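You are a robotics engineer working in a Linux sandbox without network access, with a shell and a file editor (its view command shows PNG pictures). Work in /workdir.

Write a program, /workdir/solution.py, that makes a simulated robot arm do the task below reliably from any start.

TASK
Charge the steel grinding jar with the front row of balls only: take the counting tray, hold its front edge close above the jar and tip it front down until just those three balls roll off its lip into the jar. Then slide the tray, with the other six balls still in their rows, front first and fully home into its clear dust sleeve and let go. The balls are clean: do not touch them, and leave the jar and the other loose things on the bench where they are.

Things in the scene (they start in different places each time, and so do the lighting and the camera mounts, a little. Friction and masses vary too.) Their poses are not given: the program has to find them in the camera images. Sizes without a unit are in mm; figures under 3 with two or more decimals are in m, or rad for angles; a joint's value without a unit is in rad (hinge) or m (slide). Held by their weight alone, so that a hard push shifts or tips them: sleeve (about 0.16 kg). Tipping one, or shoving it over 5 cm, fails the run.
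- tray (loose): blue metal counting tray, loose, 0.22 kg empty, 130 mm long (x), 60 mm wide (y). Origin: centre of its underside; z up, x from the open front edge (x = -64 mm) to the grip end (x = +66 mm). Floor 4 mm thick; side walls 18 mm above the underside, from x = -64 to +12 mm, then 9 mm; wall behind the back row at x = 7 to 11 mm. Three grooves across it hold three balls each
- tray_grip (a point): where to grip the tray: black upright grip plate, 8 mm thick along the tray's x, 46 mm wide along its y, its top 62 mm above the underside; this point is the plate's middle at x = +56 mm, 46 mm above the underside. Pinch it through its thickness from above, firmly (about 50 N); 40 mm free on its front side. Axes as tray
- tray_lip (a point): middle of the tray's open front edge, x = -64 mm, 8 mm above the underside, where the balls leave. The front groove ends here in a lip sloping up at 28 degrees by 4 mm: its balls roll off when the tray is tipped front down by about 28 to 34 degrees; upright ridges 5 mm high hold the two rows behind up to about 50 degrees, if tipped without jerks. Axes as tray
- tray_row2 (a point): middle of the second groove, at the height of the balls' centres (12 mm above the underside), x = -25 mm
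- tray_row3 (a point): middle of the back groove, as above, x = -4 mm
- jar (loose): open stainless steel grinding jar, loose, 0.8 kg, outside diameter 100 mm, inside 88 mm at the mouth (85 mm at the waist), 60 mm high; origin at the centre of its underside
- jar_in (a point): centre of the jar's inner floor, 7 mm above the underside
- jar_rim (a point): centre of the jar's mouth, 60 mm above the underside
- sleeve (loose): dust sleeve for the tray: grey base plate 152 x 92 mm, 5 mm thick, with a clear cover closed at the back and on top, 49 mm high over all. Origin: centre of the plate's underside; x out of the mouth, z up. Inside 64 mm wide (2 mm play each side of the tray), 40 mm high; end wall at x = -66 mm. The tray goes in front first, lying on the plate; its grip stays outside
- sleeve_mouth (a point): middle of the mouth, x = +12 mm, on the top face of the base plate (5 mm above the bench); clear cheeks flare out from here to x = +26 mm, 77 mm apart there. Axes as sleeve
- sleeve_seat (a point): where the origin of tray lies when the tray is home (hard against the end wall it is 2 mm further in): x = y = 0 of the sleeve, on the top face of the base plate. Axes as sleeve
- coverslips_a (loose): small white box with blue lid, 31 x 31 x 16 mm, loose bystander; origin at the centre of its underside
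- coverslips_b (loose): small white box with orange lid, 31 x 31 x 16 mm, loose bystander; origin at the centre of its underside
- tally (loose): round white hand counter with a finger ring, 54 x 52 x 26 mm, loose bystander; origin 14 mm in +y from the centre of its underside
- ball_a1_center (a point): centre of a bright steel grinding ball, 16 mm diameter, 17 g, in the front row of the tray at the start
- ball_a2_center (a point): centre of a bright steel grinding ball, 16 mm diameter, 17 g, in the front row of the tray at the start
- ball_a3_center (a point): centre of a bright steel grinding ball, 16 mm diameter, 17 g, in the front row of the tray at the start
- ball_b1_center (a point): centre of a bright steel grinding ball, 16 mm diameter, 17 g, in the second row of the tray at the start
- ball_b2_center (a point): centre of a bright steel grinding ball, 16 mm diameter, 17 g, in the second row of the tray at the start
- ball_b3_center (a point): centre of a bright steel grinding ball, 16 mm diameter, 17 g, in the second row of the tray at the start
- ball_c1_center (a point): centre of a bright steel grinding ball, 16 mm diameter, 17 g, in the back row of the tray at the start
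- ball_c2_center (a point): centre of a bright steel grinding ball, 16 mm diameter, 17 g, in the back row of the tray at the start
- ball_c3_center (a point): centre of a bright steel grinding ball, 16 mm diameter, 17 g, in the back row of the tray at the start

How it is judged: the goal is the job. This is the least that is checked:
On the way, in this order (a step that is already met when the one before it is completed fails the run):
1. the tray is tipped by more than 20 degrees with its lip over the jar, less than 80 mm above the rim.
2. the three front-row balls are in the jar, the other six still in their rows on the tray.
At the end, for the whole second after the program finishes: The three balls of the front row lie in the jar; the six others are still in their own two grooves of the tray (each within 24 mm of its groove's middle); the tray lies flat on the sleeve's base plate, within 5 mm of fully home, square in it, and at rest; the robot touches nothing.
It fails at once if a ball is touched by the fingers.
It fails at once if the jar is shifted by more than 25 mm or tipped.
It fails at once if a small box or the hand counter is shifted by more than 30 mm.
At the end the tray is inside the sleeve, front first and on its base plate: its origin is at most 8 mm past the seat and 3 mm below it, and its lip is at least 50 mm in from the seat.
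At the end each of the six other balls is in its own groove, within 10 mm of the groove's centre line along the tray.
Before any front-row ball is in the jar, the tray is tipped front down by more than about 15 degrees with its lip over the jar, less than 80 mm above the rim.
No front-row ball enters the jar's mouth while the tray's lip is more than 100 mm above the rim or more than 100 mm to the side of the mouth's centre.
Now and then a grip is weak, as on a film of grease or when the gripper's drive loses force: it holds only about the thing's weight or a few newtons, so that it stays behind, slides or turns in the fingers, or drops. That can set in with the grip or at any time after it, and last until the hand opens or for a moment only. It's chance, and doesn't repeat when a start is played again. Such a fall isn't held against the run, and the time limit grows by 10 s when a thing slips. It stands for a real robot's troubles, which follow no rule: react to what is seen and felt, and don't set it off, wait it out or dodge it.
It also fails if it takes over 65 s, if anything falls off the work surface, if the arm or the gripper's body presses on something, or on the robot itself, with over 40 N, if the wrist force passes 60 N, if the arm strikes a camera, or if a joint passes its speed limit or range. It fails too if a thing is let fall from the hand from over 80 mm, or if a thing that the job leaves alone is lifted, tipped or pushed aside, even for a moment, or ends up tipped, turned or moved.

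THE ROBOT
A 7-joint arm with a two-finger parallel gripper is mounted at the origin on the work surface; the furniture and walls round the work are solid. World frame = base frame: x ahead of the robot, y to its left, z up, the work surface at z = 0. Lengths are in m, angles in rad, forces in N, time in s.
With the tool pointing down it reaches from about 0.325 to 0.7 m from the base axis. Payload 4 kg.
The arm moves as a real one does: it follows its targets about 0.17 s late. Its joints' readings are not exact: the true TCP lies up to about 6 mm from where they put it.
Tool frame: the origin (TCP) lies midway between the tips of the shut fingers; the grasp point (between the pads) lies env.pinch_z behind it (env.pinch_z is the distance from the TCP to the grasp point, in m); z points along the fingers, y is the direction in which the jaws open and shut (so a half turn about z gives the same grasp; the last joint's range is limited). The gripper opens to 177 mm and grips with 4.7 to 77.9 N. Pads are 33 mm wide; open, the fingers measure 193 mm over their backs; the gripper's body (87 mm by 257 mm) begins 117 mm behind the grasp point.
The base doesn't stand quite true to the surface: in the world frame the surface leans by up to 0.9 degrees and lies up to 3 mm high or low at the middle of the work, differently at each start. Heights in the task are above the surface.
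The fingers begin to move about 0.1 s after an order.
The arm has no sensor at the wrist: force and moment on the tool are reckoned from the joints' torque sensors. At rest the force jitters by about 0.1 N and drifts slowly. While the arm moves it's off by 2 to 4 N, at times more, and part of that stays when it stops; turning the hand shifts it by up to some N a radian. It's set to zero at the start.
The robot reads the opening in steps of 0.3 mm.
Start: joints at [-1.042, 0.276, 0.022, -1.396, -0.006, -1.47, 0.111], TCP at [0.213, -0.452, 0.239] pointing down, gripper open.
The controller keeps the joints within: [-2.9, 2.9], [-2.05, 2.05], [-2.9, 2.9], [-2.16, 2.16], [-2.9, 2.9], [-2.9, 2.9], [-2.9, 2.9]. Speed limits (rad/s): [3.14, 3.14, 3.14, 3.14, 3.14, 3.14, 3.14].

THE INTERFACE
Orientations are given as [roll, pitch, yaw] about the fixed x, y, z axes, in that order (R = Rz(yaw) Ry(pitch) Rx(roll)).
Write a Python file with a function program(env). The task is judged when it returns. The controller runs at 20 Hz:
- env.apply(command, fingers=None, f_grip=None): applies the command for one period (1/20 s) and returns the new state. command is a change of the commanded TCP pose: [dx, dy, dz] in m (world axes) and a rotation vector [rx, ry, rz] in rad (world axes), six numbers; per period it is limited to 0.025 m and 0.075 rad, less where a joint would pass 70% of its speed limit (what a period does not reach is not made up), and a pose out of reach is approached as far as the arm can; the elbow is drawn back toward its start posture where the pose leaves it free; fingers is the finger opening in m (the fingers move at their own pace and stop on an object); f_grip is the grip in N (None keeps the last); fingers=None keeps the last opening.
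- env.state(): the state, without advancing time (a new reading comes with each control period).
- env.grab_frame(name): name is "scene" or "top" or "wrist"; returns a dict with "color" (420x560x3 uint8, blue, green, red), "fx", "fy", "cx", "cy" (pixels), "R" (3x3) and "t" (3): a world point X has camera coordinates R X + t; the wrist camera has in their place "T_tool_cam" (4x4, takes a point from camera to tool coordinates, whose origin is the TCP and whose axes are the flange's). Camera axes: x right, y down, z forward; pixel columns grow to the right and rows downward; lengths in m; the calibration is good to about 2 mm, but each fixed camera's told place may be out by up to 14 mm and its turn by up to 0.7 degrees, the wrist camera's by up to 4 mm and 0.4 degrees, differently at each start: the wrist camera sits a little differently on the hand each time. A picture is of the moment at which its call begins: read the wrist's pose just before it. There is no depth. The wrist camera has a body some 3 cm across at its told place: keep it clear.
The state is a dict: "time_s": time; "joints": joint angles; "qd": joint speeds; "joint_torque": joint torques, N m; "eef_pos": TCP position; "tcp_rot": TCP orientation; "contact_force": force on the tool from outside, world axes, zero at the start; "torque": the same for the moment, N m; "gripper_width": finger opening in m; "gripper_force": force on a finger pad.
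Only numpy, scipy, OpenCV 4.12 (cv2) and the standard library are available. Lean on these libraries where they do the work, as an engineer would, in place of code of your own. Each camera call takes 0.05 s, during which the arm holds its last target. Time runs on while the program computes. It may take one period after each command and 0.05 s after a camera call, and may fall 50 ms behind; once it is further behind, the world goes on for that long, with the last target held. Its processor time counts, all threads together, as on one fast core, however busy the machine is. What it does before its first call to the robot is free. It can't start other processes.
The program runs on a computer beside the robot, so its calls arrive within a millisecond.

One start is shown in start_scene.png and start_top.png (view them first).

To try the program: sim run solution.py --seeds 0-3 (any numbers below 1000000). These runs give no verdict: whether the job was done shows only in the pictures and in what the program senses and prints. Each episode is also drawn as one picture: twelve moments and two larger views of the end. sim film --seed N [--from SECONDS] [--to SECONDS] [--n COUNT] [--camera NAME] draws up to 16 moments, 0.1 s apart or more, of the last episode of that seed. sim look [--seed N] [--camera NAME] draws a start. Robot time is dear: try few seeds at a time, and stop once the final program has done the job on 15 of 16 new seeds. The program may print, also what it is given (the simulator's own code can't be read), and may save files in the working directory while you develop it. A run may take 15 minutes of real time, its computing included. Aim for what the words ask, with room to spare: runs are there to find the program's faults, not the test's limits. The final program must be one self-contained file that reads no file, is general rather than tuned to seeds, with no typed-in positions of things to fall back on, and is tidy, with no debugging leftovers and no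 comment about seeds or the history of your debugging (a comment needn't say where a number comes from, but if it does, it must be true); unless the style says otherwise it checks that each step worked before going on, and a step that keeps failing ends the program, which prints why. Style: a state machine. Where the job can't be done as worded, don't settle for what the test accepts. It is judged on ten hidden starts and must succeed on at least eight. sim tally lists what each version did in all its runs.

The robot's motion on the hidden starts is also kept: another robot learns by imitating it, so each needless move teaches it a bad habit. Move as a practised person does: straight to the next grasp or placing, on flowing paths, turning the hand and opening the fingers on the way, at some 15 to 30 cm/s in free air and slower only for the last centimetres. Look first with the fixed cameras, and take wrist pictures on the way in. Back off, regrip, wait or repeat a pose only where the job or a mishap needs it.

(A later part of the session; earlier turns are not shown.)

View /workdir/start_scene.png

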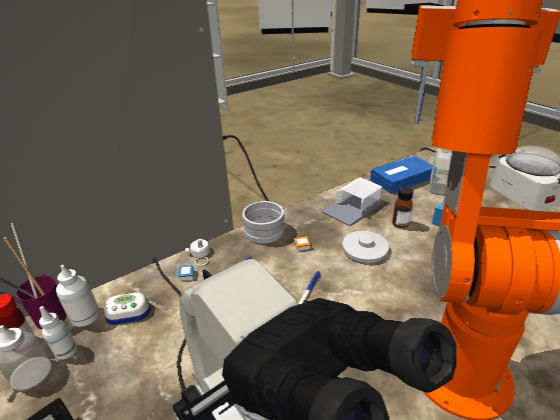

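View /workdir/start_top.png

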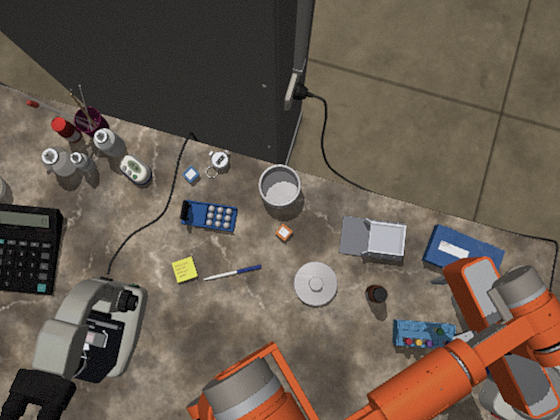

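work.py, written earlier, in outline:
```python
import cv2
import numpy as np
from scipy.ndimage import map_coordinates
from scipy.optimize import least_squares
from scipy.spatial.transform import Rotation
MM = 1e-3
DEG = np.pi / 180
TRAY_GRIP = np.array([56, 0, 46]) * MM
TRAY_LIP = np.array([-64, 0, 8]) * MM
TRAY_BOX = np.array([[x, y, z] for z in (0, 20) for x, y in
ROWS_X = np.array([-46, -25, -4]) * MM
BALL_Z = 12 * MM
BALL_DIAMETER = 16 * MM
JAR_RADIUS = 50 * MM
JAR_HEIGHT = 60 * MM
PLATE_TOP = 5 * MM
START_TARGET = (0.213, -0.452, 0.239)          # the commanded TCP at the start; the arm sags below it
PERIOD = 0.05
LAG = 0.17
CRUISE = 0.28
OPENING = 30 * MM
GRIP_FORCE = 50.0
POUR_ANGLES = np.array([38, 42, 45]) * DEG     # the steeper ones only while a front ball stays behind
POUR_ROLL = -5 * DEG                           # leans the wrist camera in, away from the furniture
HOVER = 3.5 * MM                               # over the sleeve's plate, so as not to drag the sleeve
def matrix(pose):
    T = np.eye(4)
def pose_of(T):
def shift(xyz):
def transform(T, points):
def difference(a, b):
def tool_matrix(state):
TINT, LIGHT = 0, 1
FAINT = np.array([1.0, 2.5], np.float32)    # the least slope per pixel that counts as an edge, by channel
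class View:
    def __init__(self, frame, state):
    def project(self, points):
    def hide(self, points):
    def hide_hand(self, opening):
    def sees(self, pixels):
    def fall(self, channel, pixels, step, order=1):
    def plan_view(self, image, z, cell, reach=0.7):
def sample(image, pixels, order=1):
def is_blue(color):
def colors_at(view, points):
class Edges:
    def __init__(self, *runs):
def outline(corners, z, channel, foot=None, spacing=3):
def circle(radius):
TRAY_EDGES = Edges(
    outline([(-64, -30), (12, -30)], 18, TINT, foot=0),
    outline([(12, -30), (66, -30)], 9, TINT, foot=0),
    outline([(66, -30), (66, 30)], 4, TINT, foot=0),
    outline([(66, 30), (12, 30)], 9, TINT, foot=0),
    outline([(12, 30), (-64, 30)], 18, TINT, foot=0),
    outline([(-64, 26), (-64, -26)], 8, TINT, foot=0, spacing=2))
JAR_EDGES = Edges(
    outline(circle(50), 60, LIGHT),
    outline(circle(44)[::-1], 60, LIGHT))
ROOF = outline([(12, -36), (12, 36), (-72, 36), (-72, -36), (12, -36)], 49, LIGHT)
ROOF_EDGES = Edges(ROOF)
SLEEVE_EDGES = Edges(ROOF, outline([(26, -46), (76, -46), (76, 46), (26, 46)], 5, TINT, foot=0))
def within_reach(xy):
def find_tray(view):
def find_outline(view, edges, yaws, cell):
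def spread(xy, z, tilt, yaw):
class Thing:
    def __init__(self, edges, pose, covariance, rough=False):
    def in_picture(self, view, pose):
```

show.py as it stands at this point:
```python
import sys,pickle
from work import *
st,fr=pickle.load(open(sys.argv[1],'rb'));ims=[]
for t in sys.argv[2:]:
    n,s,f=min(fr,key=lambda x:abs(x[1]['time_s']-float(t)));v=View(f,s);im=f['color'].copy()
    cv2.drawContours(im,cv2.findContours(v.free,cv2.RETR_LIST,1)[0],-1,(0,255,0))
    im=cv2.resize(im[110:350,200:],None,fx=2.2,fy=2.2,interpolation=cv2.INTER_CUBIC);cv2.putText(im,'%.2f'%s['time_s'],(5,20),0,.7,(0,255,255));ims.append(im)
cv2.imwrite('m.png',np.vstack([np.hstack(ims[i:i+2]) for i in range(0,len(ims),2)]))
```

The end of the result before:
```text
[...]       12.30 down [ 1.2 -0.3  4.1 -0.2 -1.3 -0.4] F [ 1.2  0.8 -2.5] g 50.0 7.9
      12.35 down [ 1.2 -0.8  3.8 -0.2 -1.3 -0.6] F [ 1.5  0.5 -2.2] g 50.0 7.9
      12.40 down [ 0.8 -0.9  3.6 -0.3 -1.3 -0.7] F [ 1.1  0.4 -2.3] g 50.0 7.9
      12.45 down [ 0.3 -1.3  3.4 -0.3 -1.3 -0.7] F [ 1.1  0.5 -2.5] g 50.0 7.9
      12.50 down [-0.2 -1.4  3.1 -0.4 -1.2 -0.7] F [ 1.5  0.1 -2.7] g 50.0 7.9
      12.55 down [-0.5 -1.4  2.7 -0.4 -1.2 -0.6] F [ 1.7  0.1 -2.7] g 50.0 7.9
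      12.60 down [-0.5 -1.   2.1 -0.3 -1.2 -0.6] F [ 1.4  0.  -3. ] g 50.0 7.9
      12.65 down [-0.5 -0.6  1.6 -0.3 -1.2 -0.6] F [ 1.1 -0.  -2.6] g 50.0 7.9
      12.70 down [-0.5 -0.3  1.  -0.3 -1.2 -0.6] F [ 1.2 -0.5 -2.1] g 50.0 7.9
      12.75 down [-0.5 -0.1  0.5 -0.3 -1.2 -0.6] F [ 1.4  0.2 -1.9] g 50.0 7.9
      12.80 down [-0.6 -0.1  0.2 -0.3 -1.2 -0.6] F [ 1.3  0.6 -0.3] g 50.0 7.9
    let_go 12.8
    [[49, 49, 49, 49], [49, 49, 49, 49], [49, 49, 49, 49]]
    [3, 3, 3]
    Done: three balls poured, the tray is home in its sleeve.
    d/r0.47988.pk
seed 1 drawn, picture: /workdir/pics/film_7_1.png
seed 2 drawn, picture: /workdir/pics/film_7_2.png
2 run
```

```bash
cd /workdir; cat > plot.py <<'E'
import sys,pickle
from work import *
st,fr=pickle.load(open(sys.argv[1],'rb'))
t=np.array([r['time_s'] for c,k,r in st]);C=np.cumsum([c for c,k,r in st],0)[:,:3]+START_TARGET;p=np.array([r['eef_pos'] for c,k,r in st])
R=Rotation.from_euler('xyz',[np.pi,0,fr[0][1]['tcp_rot'][2]]);E=[]
for c,k,r in st: R=Rotation.from_rotvec(c[3:])*R;E.append(R.as_euler('xyz'))
C=np.c_[C,np.unwrap(E,axis=0)];np.set_printoptions(precision=1,suppress=True,linewidth=170);U=np.r_[[1e3]*3,[1/DEG]*3]
D=np.array([np.interp(t-.17,t,C[:,i]) for i in range(6)]).T
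print(fr[0][1]['eef_pos']*1e3,fr[0][1]['tcp_rot']/DEG,max(np.linalg.norm(c[:3]) for c,k,r in st),max(np.linalg.norm(c[3:]) for c,k,r in st))
for i in range(1,len(t),int(sys.argv[2])): print('%.2f'%t[i],p[i]*1e3,'e',difference(np.r_[p[i],st[i][2]['tcp_rot']],D[i])*U,st[i][2]['joints']/DEG)
E
python3 plot.py d/r0.47988.pk 8; python3 show.py d/r0.47988.pk 4.05 4.6 10.65 11.25 11.65 15
```

View /workdir/m.png

```text
[ 216.4 -451.6  238.2] [-179.8   -0.1  -64.5] 0.021192046109490697 0.08702903174862173
0.55 [ 216.4 -451.6  238.3] e [ 3.4  0.3 -0.7  0.2 -0.1 -0. ] [-59.6  15.8   1.5 -80.   -0.2 -84.1   6.4]
1.10 [ 233.3 -400.9  225.9] e [ 1.2  4.7 -0.7  0.1  0.1  0.4] [-55.8  11.2   3.  -87.8  -0.5 -81.2   2. ]
1.60 [ 285.1 -280.2  193.6] e [ 0.1 -3.6  1.6 -0.1 -0.1 -0.7] [ -44.6    3.     8.3 -102.3   -0.6  -74.6   -6.2]
2.15 [ 342.2 -141.8  156.5] e [ 0.8 -2.9  1.5 -0.1 -0.2 -0.1] [ -29.9   -0.3   16.  -111.8   -0.1  -68.3    2.8]
2.70 [393.5   0.  116.4] e [ 1.7  2.5  0.7  0.  -0.3 -0.3] [ -13.9    3.8   23.7 -114.3   -1.9  -62.1   27.7]
3.20 [424.9  98.6  86.5] e [-2.6 -2.   1.7  0.  -0.1 -0.1] [  -2.    11.1   25.9 -111.2   -5.6  -59.1   43.6]
3.60 [430.6 106.2  62.1] e [ 1.6 -0.4 -1.7  0.1 -0.2 -0.4] [   2.4   14.    22.  -111.6   -6.2  -55.6   44.8]
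4.00 [429.3 105.1  29.8] e [ 0.3 -1.5  0.8 -0.1 -0.1 -0.4] [   5.9   17.    18.1 -113.4   -6.7  -50.8   45. ]
4.45 [427.7 106.4  27. ] e [-1.3 -0.2 -1.  -0.1  0.1 -0.2] [   8.4   17.5   15.2 -113.1   -5.8  -50.5   43.9]
4.90 [429.2 106.5  28.1] e [ 0.1 -0.2 -0.3  0.  -0.  -0.1] [  10.5   17.8   12.5 -112.4   -4.8  -50.5   42.7]
5.40 [432.1 105.8  76.9] e [ 0.5 -0.5 -3.1 -0.   0.  -0.2] [  11.8   14.4   10.7 -108.    -3.2  -58.    40.7]
5.90 [478.7  99.3 105.2] e [-1.   0.7  0.9  0.1  0.  -0.3] [  11.2   15.4    9.6 -102.    -4.5  -60.    32.1]
6.35 [505.4  92.3 106.6] e [-2.1 -0.2 -0.6  0.2  0.3 -0.4] [  9.4  16.8   8.7 -99.9  -3.1 -58.4  24.4]
6.85 [505.6  81.4 127. ] e [-1.3 -2.  -3.9 -0.3  0.5 -0.4] [ -1.   14.9   7.7 -98.8  12.6 -59.6   6.4]
7.30 [504.8  59.1 153.7] e [-0.6 -6.5 -2.1 -0.4  0.3 -0.6] [-15.   16.2   6.5 -96.5  30.  -66.8 -13.9]
7.80 [504.5  48.  165.9] e [ 0.3 -4.3 -1.5 -0.5  0.1 -0.6] [-22.3  19.    6.3 -95.   37.8 -72.4 -22.9]
8.35 [503.8  55.1 167.1] e [-0.4  2.9 -0.6 -0.   0.3  0.1] [-22.3  19.1   7.  -94.9  38.  -72.8 -22.9]
8.85 [498.5  76.2 143.9] e [-0.7  1.3 -1.1  1.5  0.2 -0.1] [ -7.2  16.5   7.7 -94.8  19.9 -66.9  -5.6]
9.40 [454.5   8.6 104.9] e [ 1.1  5.7  0.1  2.  -0.1 -0.4] [   3.5   14.4    3.8 -103.     0.4  -62.2    5.3]
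9.95 [ 403.6 -107.2  100.3] e [ 0.1 -1.1 -1.8  1.4 -0.1 -0. ] [  -6.2   11.6   -2.5 -107.8    1.4  -60.4  -11.3]
10.45 [ 375.4 -170.9   49. ] e [ 2.1  1.9  3.8  1.3 -0.3 -0.6] [ -13.3   15.4   -5.5 -112.3    2.9  -52.   -21.8]
11.00 [ 374.8 -194.8   33.9] e [ 0.5 -0.2 -0.7  1.2 -0.3 -0.4] [ -16.1   18.    -5.9 -111.7    3.3  -50.2  -25.4]
11.55 [ 375.8 -248.7   35.6] e [-0.5 -2.3 -0.4  1.2 -0.2 -0.6] [ -22.7   21.    -6.  -106.9    3.7  -52.2  -32. ]
12.00 [ 376.8 -272.5   35.5] e [-0.5 -0.3 -0.7  1.2 -0.2 -0.6] [ -26.1   22.7   -5.4 -104.2    3.9  -53.5  -34.9]
12.40 [ 378.8 -272.2   33.2] e [ 1.4  0.9  0.1  1.3 -0.3 -0.7] [ -26.4   23.    -5.  -104.2    3.9  -53.3  -34.8]
12.80 [ 377.9 -273.6   29.8] e [ 0.5 -0.5 -0.2  1.2 -0.3 -0.6] [ -26.8   23.2   -4.6 -104.5    3.7  -52.7  -34.8]
13.20 [ 377.3 -273.8   26.9] e [ 0.  -0.7 -0.2  1.2 -0.2 -0.6] [ -27.1   23.3   -4.3 -104.8    3.6  -52.3  -34.8]
13.60 [ 375.1 -272.3   41.1] e [-2.3  0.7  0.4  1.4  0.1 -0.6] [ -27.2   22.1   -4.1 -103.9    3.3  -54.7  -34.5]
14.00 [ 377.5 -273.7   83. ] e [ 0.1 -0.6 -2.6  1.2 -0.3 -0.6] [ -27.3   19.    -3.9 -100.8    2.8  -60.4  -33.9]
```

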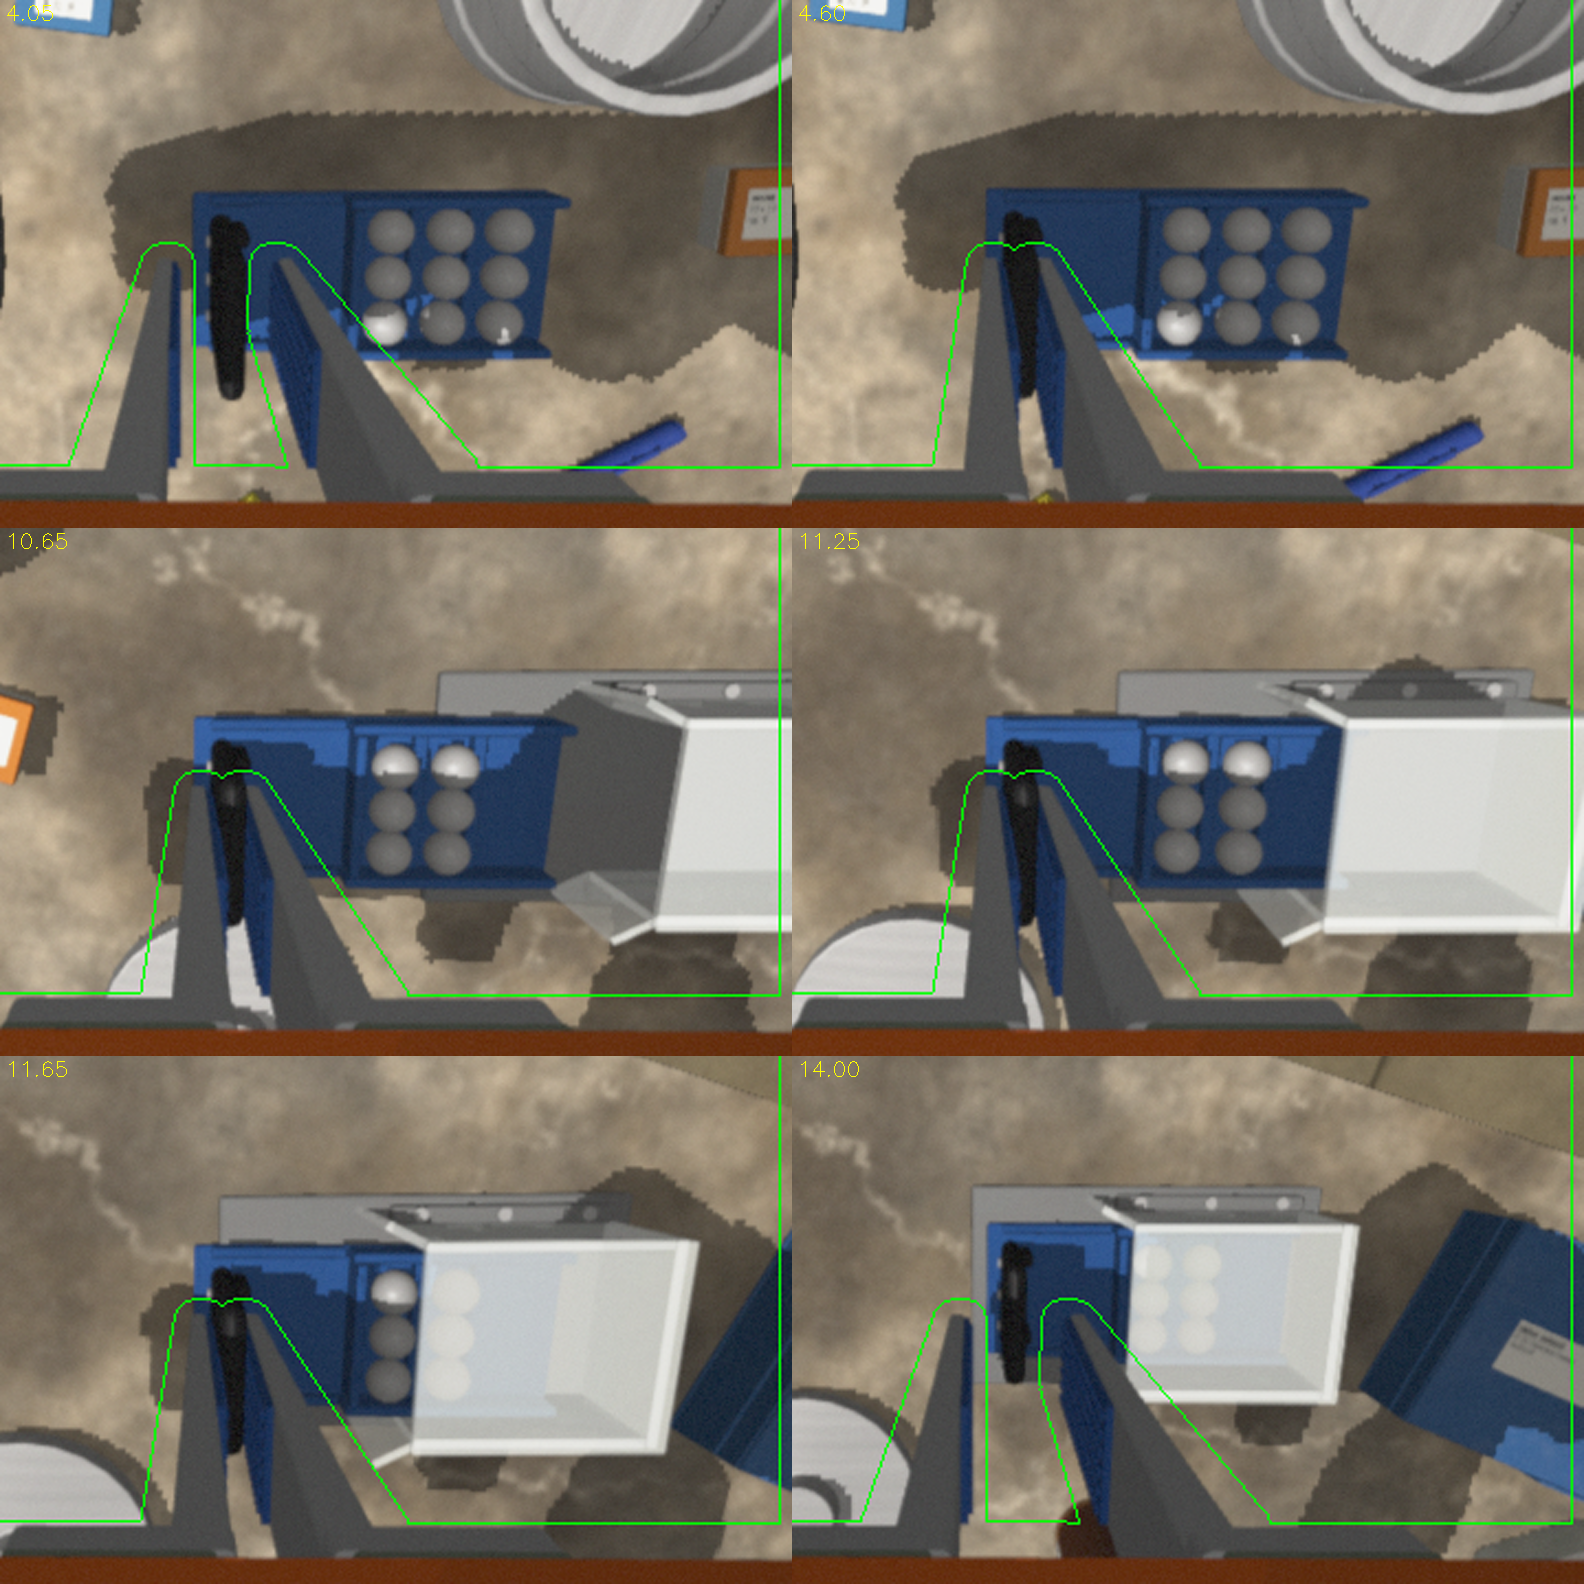

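```bash
cd /workdir; cat > ba.py <<'E'
import pickle,glob,sys
from work import *
np.set_printoptions(precision=2,suppress=True,linewidth=170);U=np.r_[[1e3]*3,[1/DEG]*3]
obs=[];P0=[];keys={}
files=sorted(glob.glob('d/r*.pk'))
for ri,fn in enumerate(files):
    st,fr=pickle.load(open(fn,'rb'));v=View(fr[0][2],fr[0][1])
    ths=[Thing(E,p,spread(20,5,.5,5),True) for E,p in ((TRAY_EDGES,find_tray(v)),(JAR_EDGES,find_outline(v,JAR_EDGES,[0],.002)),(SLEEVE_EDGES,find_outline(v,SLEEVE_EDGES,np.arange(-180,180,8)*DEG,.004)))]
    for n,s,f in fr[1:]:
        if s['gripper_width']<.025: break
        w=View(f,s)
        for k,th in enumerate(ths):
            if not th.update(w): continue
            pts,px,nr,ch=th.in_picture(w,th.pose);off=np.arange(-3,3.1,.25);fall=w.fall(ch,px+off[:,None,None]*nr,nr);pk=fall.argmax(0)
            ok=(fall.max(0)>FAINT[ch])&(pk>0)&(pk<len(off)-1);wt=np.maximum(fall-.6*fall.max(0),1e-6)*(abs(off[:,None]-off[pk])<1.6);e=px+(off@wt/wt.sum(0))[:,None]*nr
            idx=[np.argmin(np.linalg.norm(th.edges.points[:,:2]-p[:2],axis=1)) for p in pts];n3=th.edges.normals[idx]
            g=[keys.setdefault((k,round(np.linalg.norm(p[:2])*1e3)) if k==1 else (k,round(n[0]),round(th.edges.points[i,2]*1e3),round(p[2]*1e3)),len(keys)) for p,n,i in zip(pts,n3,idx)]
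            obs.append((ri,k,s,f,pts[ok],n3[ok],np.array(g)[ok],e[ok],nr[ok],tool_matrix(s)@f['T_tool_cam']))
    P0.append([t.pose for t in ths])
P0=np.array(P0);nR=len(files);nk=len(keys)
def res(x,sep=False):
    P=P0+x[:nR*18].reshape(nR,3,6)/U;C=x[nR*18:nR*24].reshape(nR,6);d=x[nR*24:-3];fs,k1,dt=x[-3:];r=[]
    for ri,k,s,f,pts,n3,g,e,nr,Tc in obs:
        X=transform(np.linalg.inv(Tc@matrix(C[ri]/U))@matrix(P[ri,k]),pts+n3*d[g,None]*MM);u=X[:,:2]/X[:,2:]
        u=u*(1+fs/100+k1/100*np.sum(u*u,1,keepdims=True))*f['fx']+[f['cx'],f['cy']];r.append(np.sum((u-e)*nr,1))
    if sep: return r
    return np.concatenate(r+[(C/[2,2,2,.25,.25,.25]).ravel(),d*.3,x[:nR*18]*.05,[fs*W,k1*W,dt]])
for W in (100,.1):
    x=least_squares(res,np.zeros(nR*24+nk+3),loss='soft_l1',f_scale=.5,max_nfev=15);print('cost',x.cost,'f,k1',x.x[-3:]);x=x.x
    for k,i in sorted(keys.items()): print(k,round(x[nR*24+i],2),end='; ')
    print();print(np.c_[(P0*U+x[:nR*18].reshape(nR,3,6)).reshape(-1,6),(P0*U).reshape(-1,6)[:,2:5]]);print(x[nR*18:nR*24].reshape(nR,6))
E
python3 ba.py
```

```text
cost 436.98922371956803 f,k1 [-0.01  0.01  0.  ]
(0, -1, 8, 0) 0.12; (0, -1, 8, 8) 0.46; (0, 0, 9, 0) -1.07; (0, 0, 9, 9) 0.1; (0, 0, 18, 0) -1.27; (0, 0, 18, 18) -0.05; (0, 1, 4, 0) 0.05; (0, 1, 4, 4) 0.26; (1, 44) -0.48; (1, 50) -0.47; (2, -1, 49, 49) -1.92; (2, 0, 5, 0) -0.59; (2, 0, 5, 5) -0.34; (2, 0, 49, 49) -0.11; (2, 1, 5, 0) -1.39; (2, 1, 5, 5) -0.45; (2, 1, 49, 49) 1.88; 
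[[ 432.08  102.96   -2.81    0.55    0.77  107.74   -3.01    0.04    0.39]
 [ 466.42  -46.66   -1.91   -0.08    0.09    0.96   -1.34    0.03    0.37]
 [ 408.99 -360.08    0.01    0.41   -0.04   83.02   -2.22    0.18    1.07]
 [ 413.87   52.78   -2.57    0.95    2.11   73.5    -5.74    0.32    0.21]
 [ 501.56  -41.14   -3.74    0.02   -0.26    0.93   -1.72   -0.1     0.13]
 [ 380.36 -329.56   -4.23   -0.23   -0.2    92.18   -5.49   -0.17    0.95]
 [ 437.81   48.44    3.06   -0.32    0.13   70.29    3.2     0.32   -0.22]
 [ 477.84  -91.17    2.03    0.3    -0.37    1.77    2.84    0.63   -0.24]
 [ 377.07 -333.29    1.09   -0.26   -0.24   93.78   -1.21   -0.18    0.41]]
[[ 1.95 -1.11  1.6   0.17  0.05 -0.05]
 [-1.59 -0.15  2.2  -0.06  0.1  -0.17]
 [-2.    0.48  1.43  0.25  0.34  0.12]]
cost 412.53295150783447 f,k1 [ 1.66 -0.    0.  ]
(0, -1, 8, 0) 0.62; (0, -1, 8, 8) 0.7; (0, 0, 9, 0) -1.01; (0, 0, 9, 9) 0.02; (0, 0, 18, 0) -1.25; (0, 0, 18, 18) -0.19; (0, 1, 4, 0) -0.63; (0, 1, 4, 4) -0.22; (1, 44) -0.5; (1, 50) -0.45; (2, -1, 49, 49) -0.97; (2, 0, 5, 0) -0.49; (2, 0, 5, 5) -0.32; (2, 0, 49, 49) 0.02; (2, 1, 5, 0) -1.72; (2, 1, 5, 5) -1.13; (2, 1, 49, 49) 1.12; 
[[ 433.88  102.88   -6.16    0.71    0.99  107.64   -3.01    0.04    0.39]
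 [ 468.51  -47.09   -5.94    0.06   -0.02   -1.1    -1.34    0.03    0.37]
 [ 410.17 -360.13   -6.15    0.63   -0.27   82.99   -2.22    0.18    1.07]
 [ 415.89   52.69   -4.71    1.55    2.25   73.48   -5.74    0.32    0.21]
 [ 503.78  -41.57   -5.74    0.32   -0.47    2.6    -1.72   -0.1     0.13]
 [ 381.82 -329.36   -8.82   -0.18   -0.36   92.15   -5.49   -0.17    0.95]
 [ 439.42   48.48   -0.56   -0.7     0.2    70.32    3.2     0.32   -0.22]
 [ 479.61  -91.56   -1.62    0.44   -0.63   -1.44    2.84    0.63   -0.24]
 [ 378.26 -332.87   -4.57   -0.31   -0.36   93.78   -1.21   -0.18    0.41]]
[[ 3.91 -4.98 -0.21 -0.04 -0.22  0.01]
 [-0.34 -3.41 -0.78 -0.19 -0.15 -0.14]
 [-0.66 -2.11 -0.03  0.21  0.08  0.11]]
```

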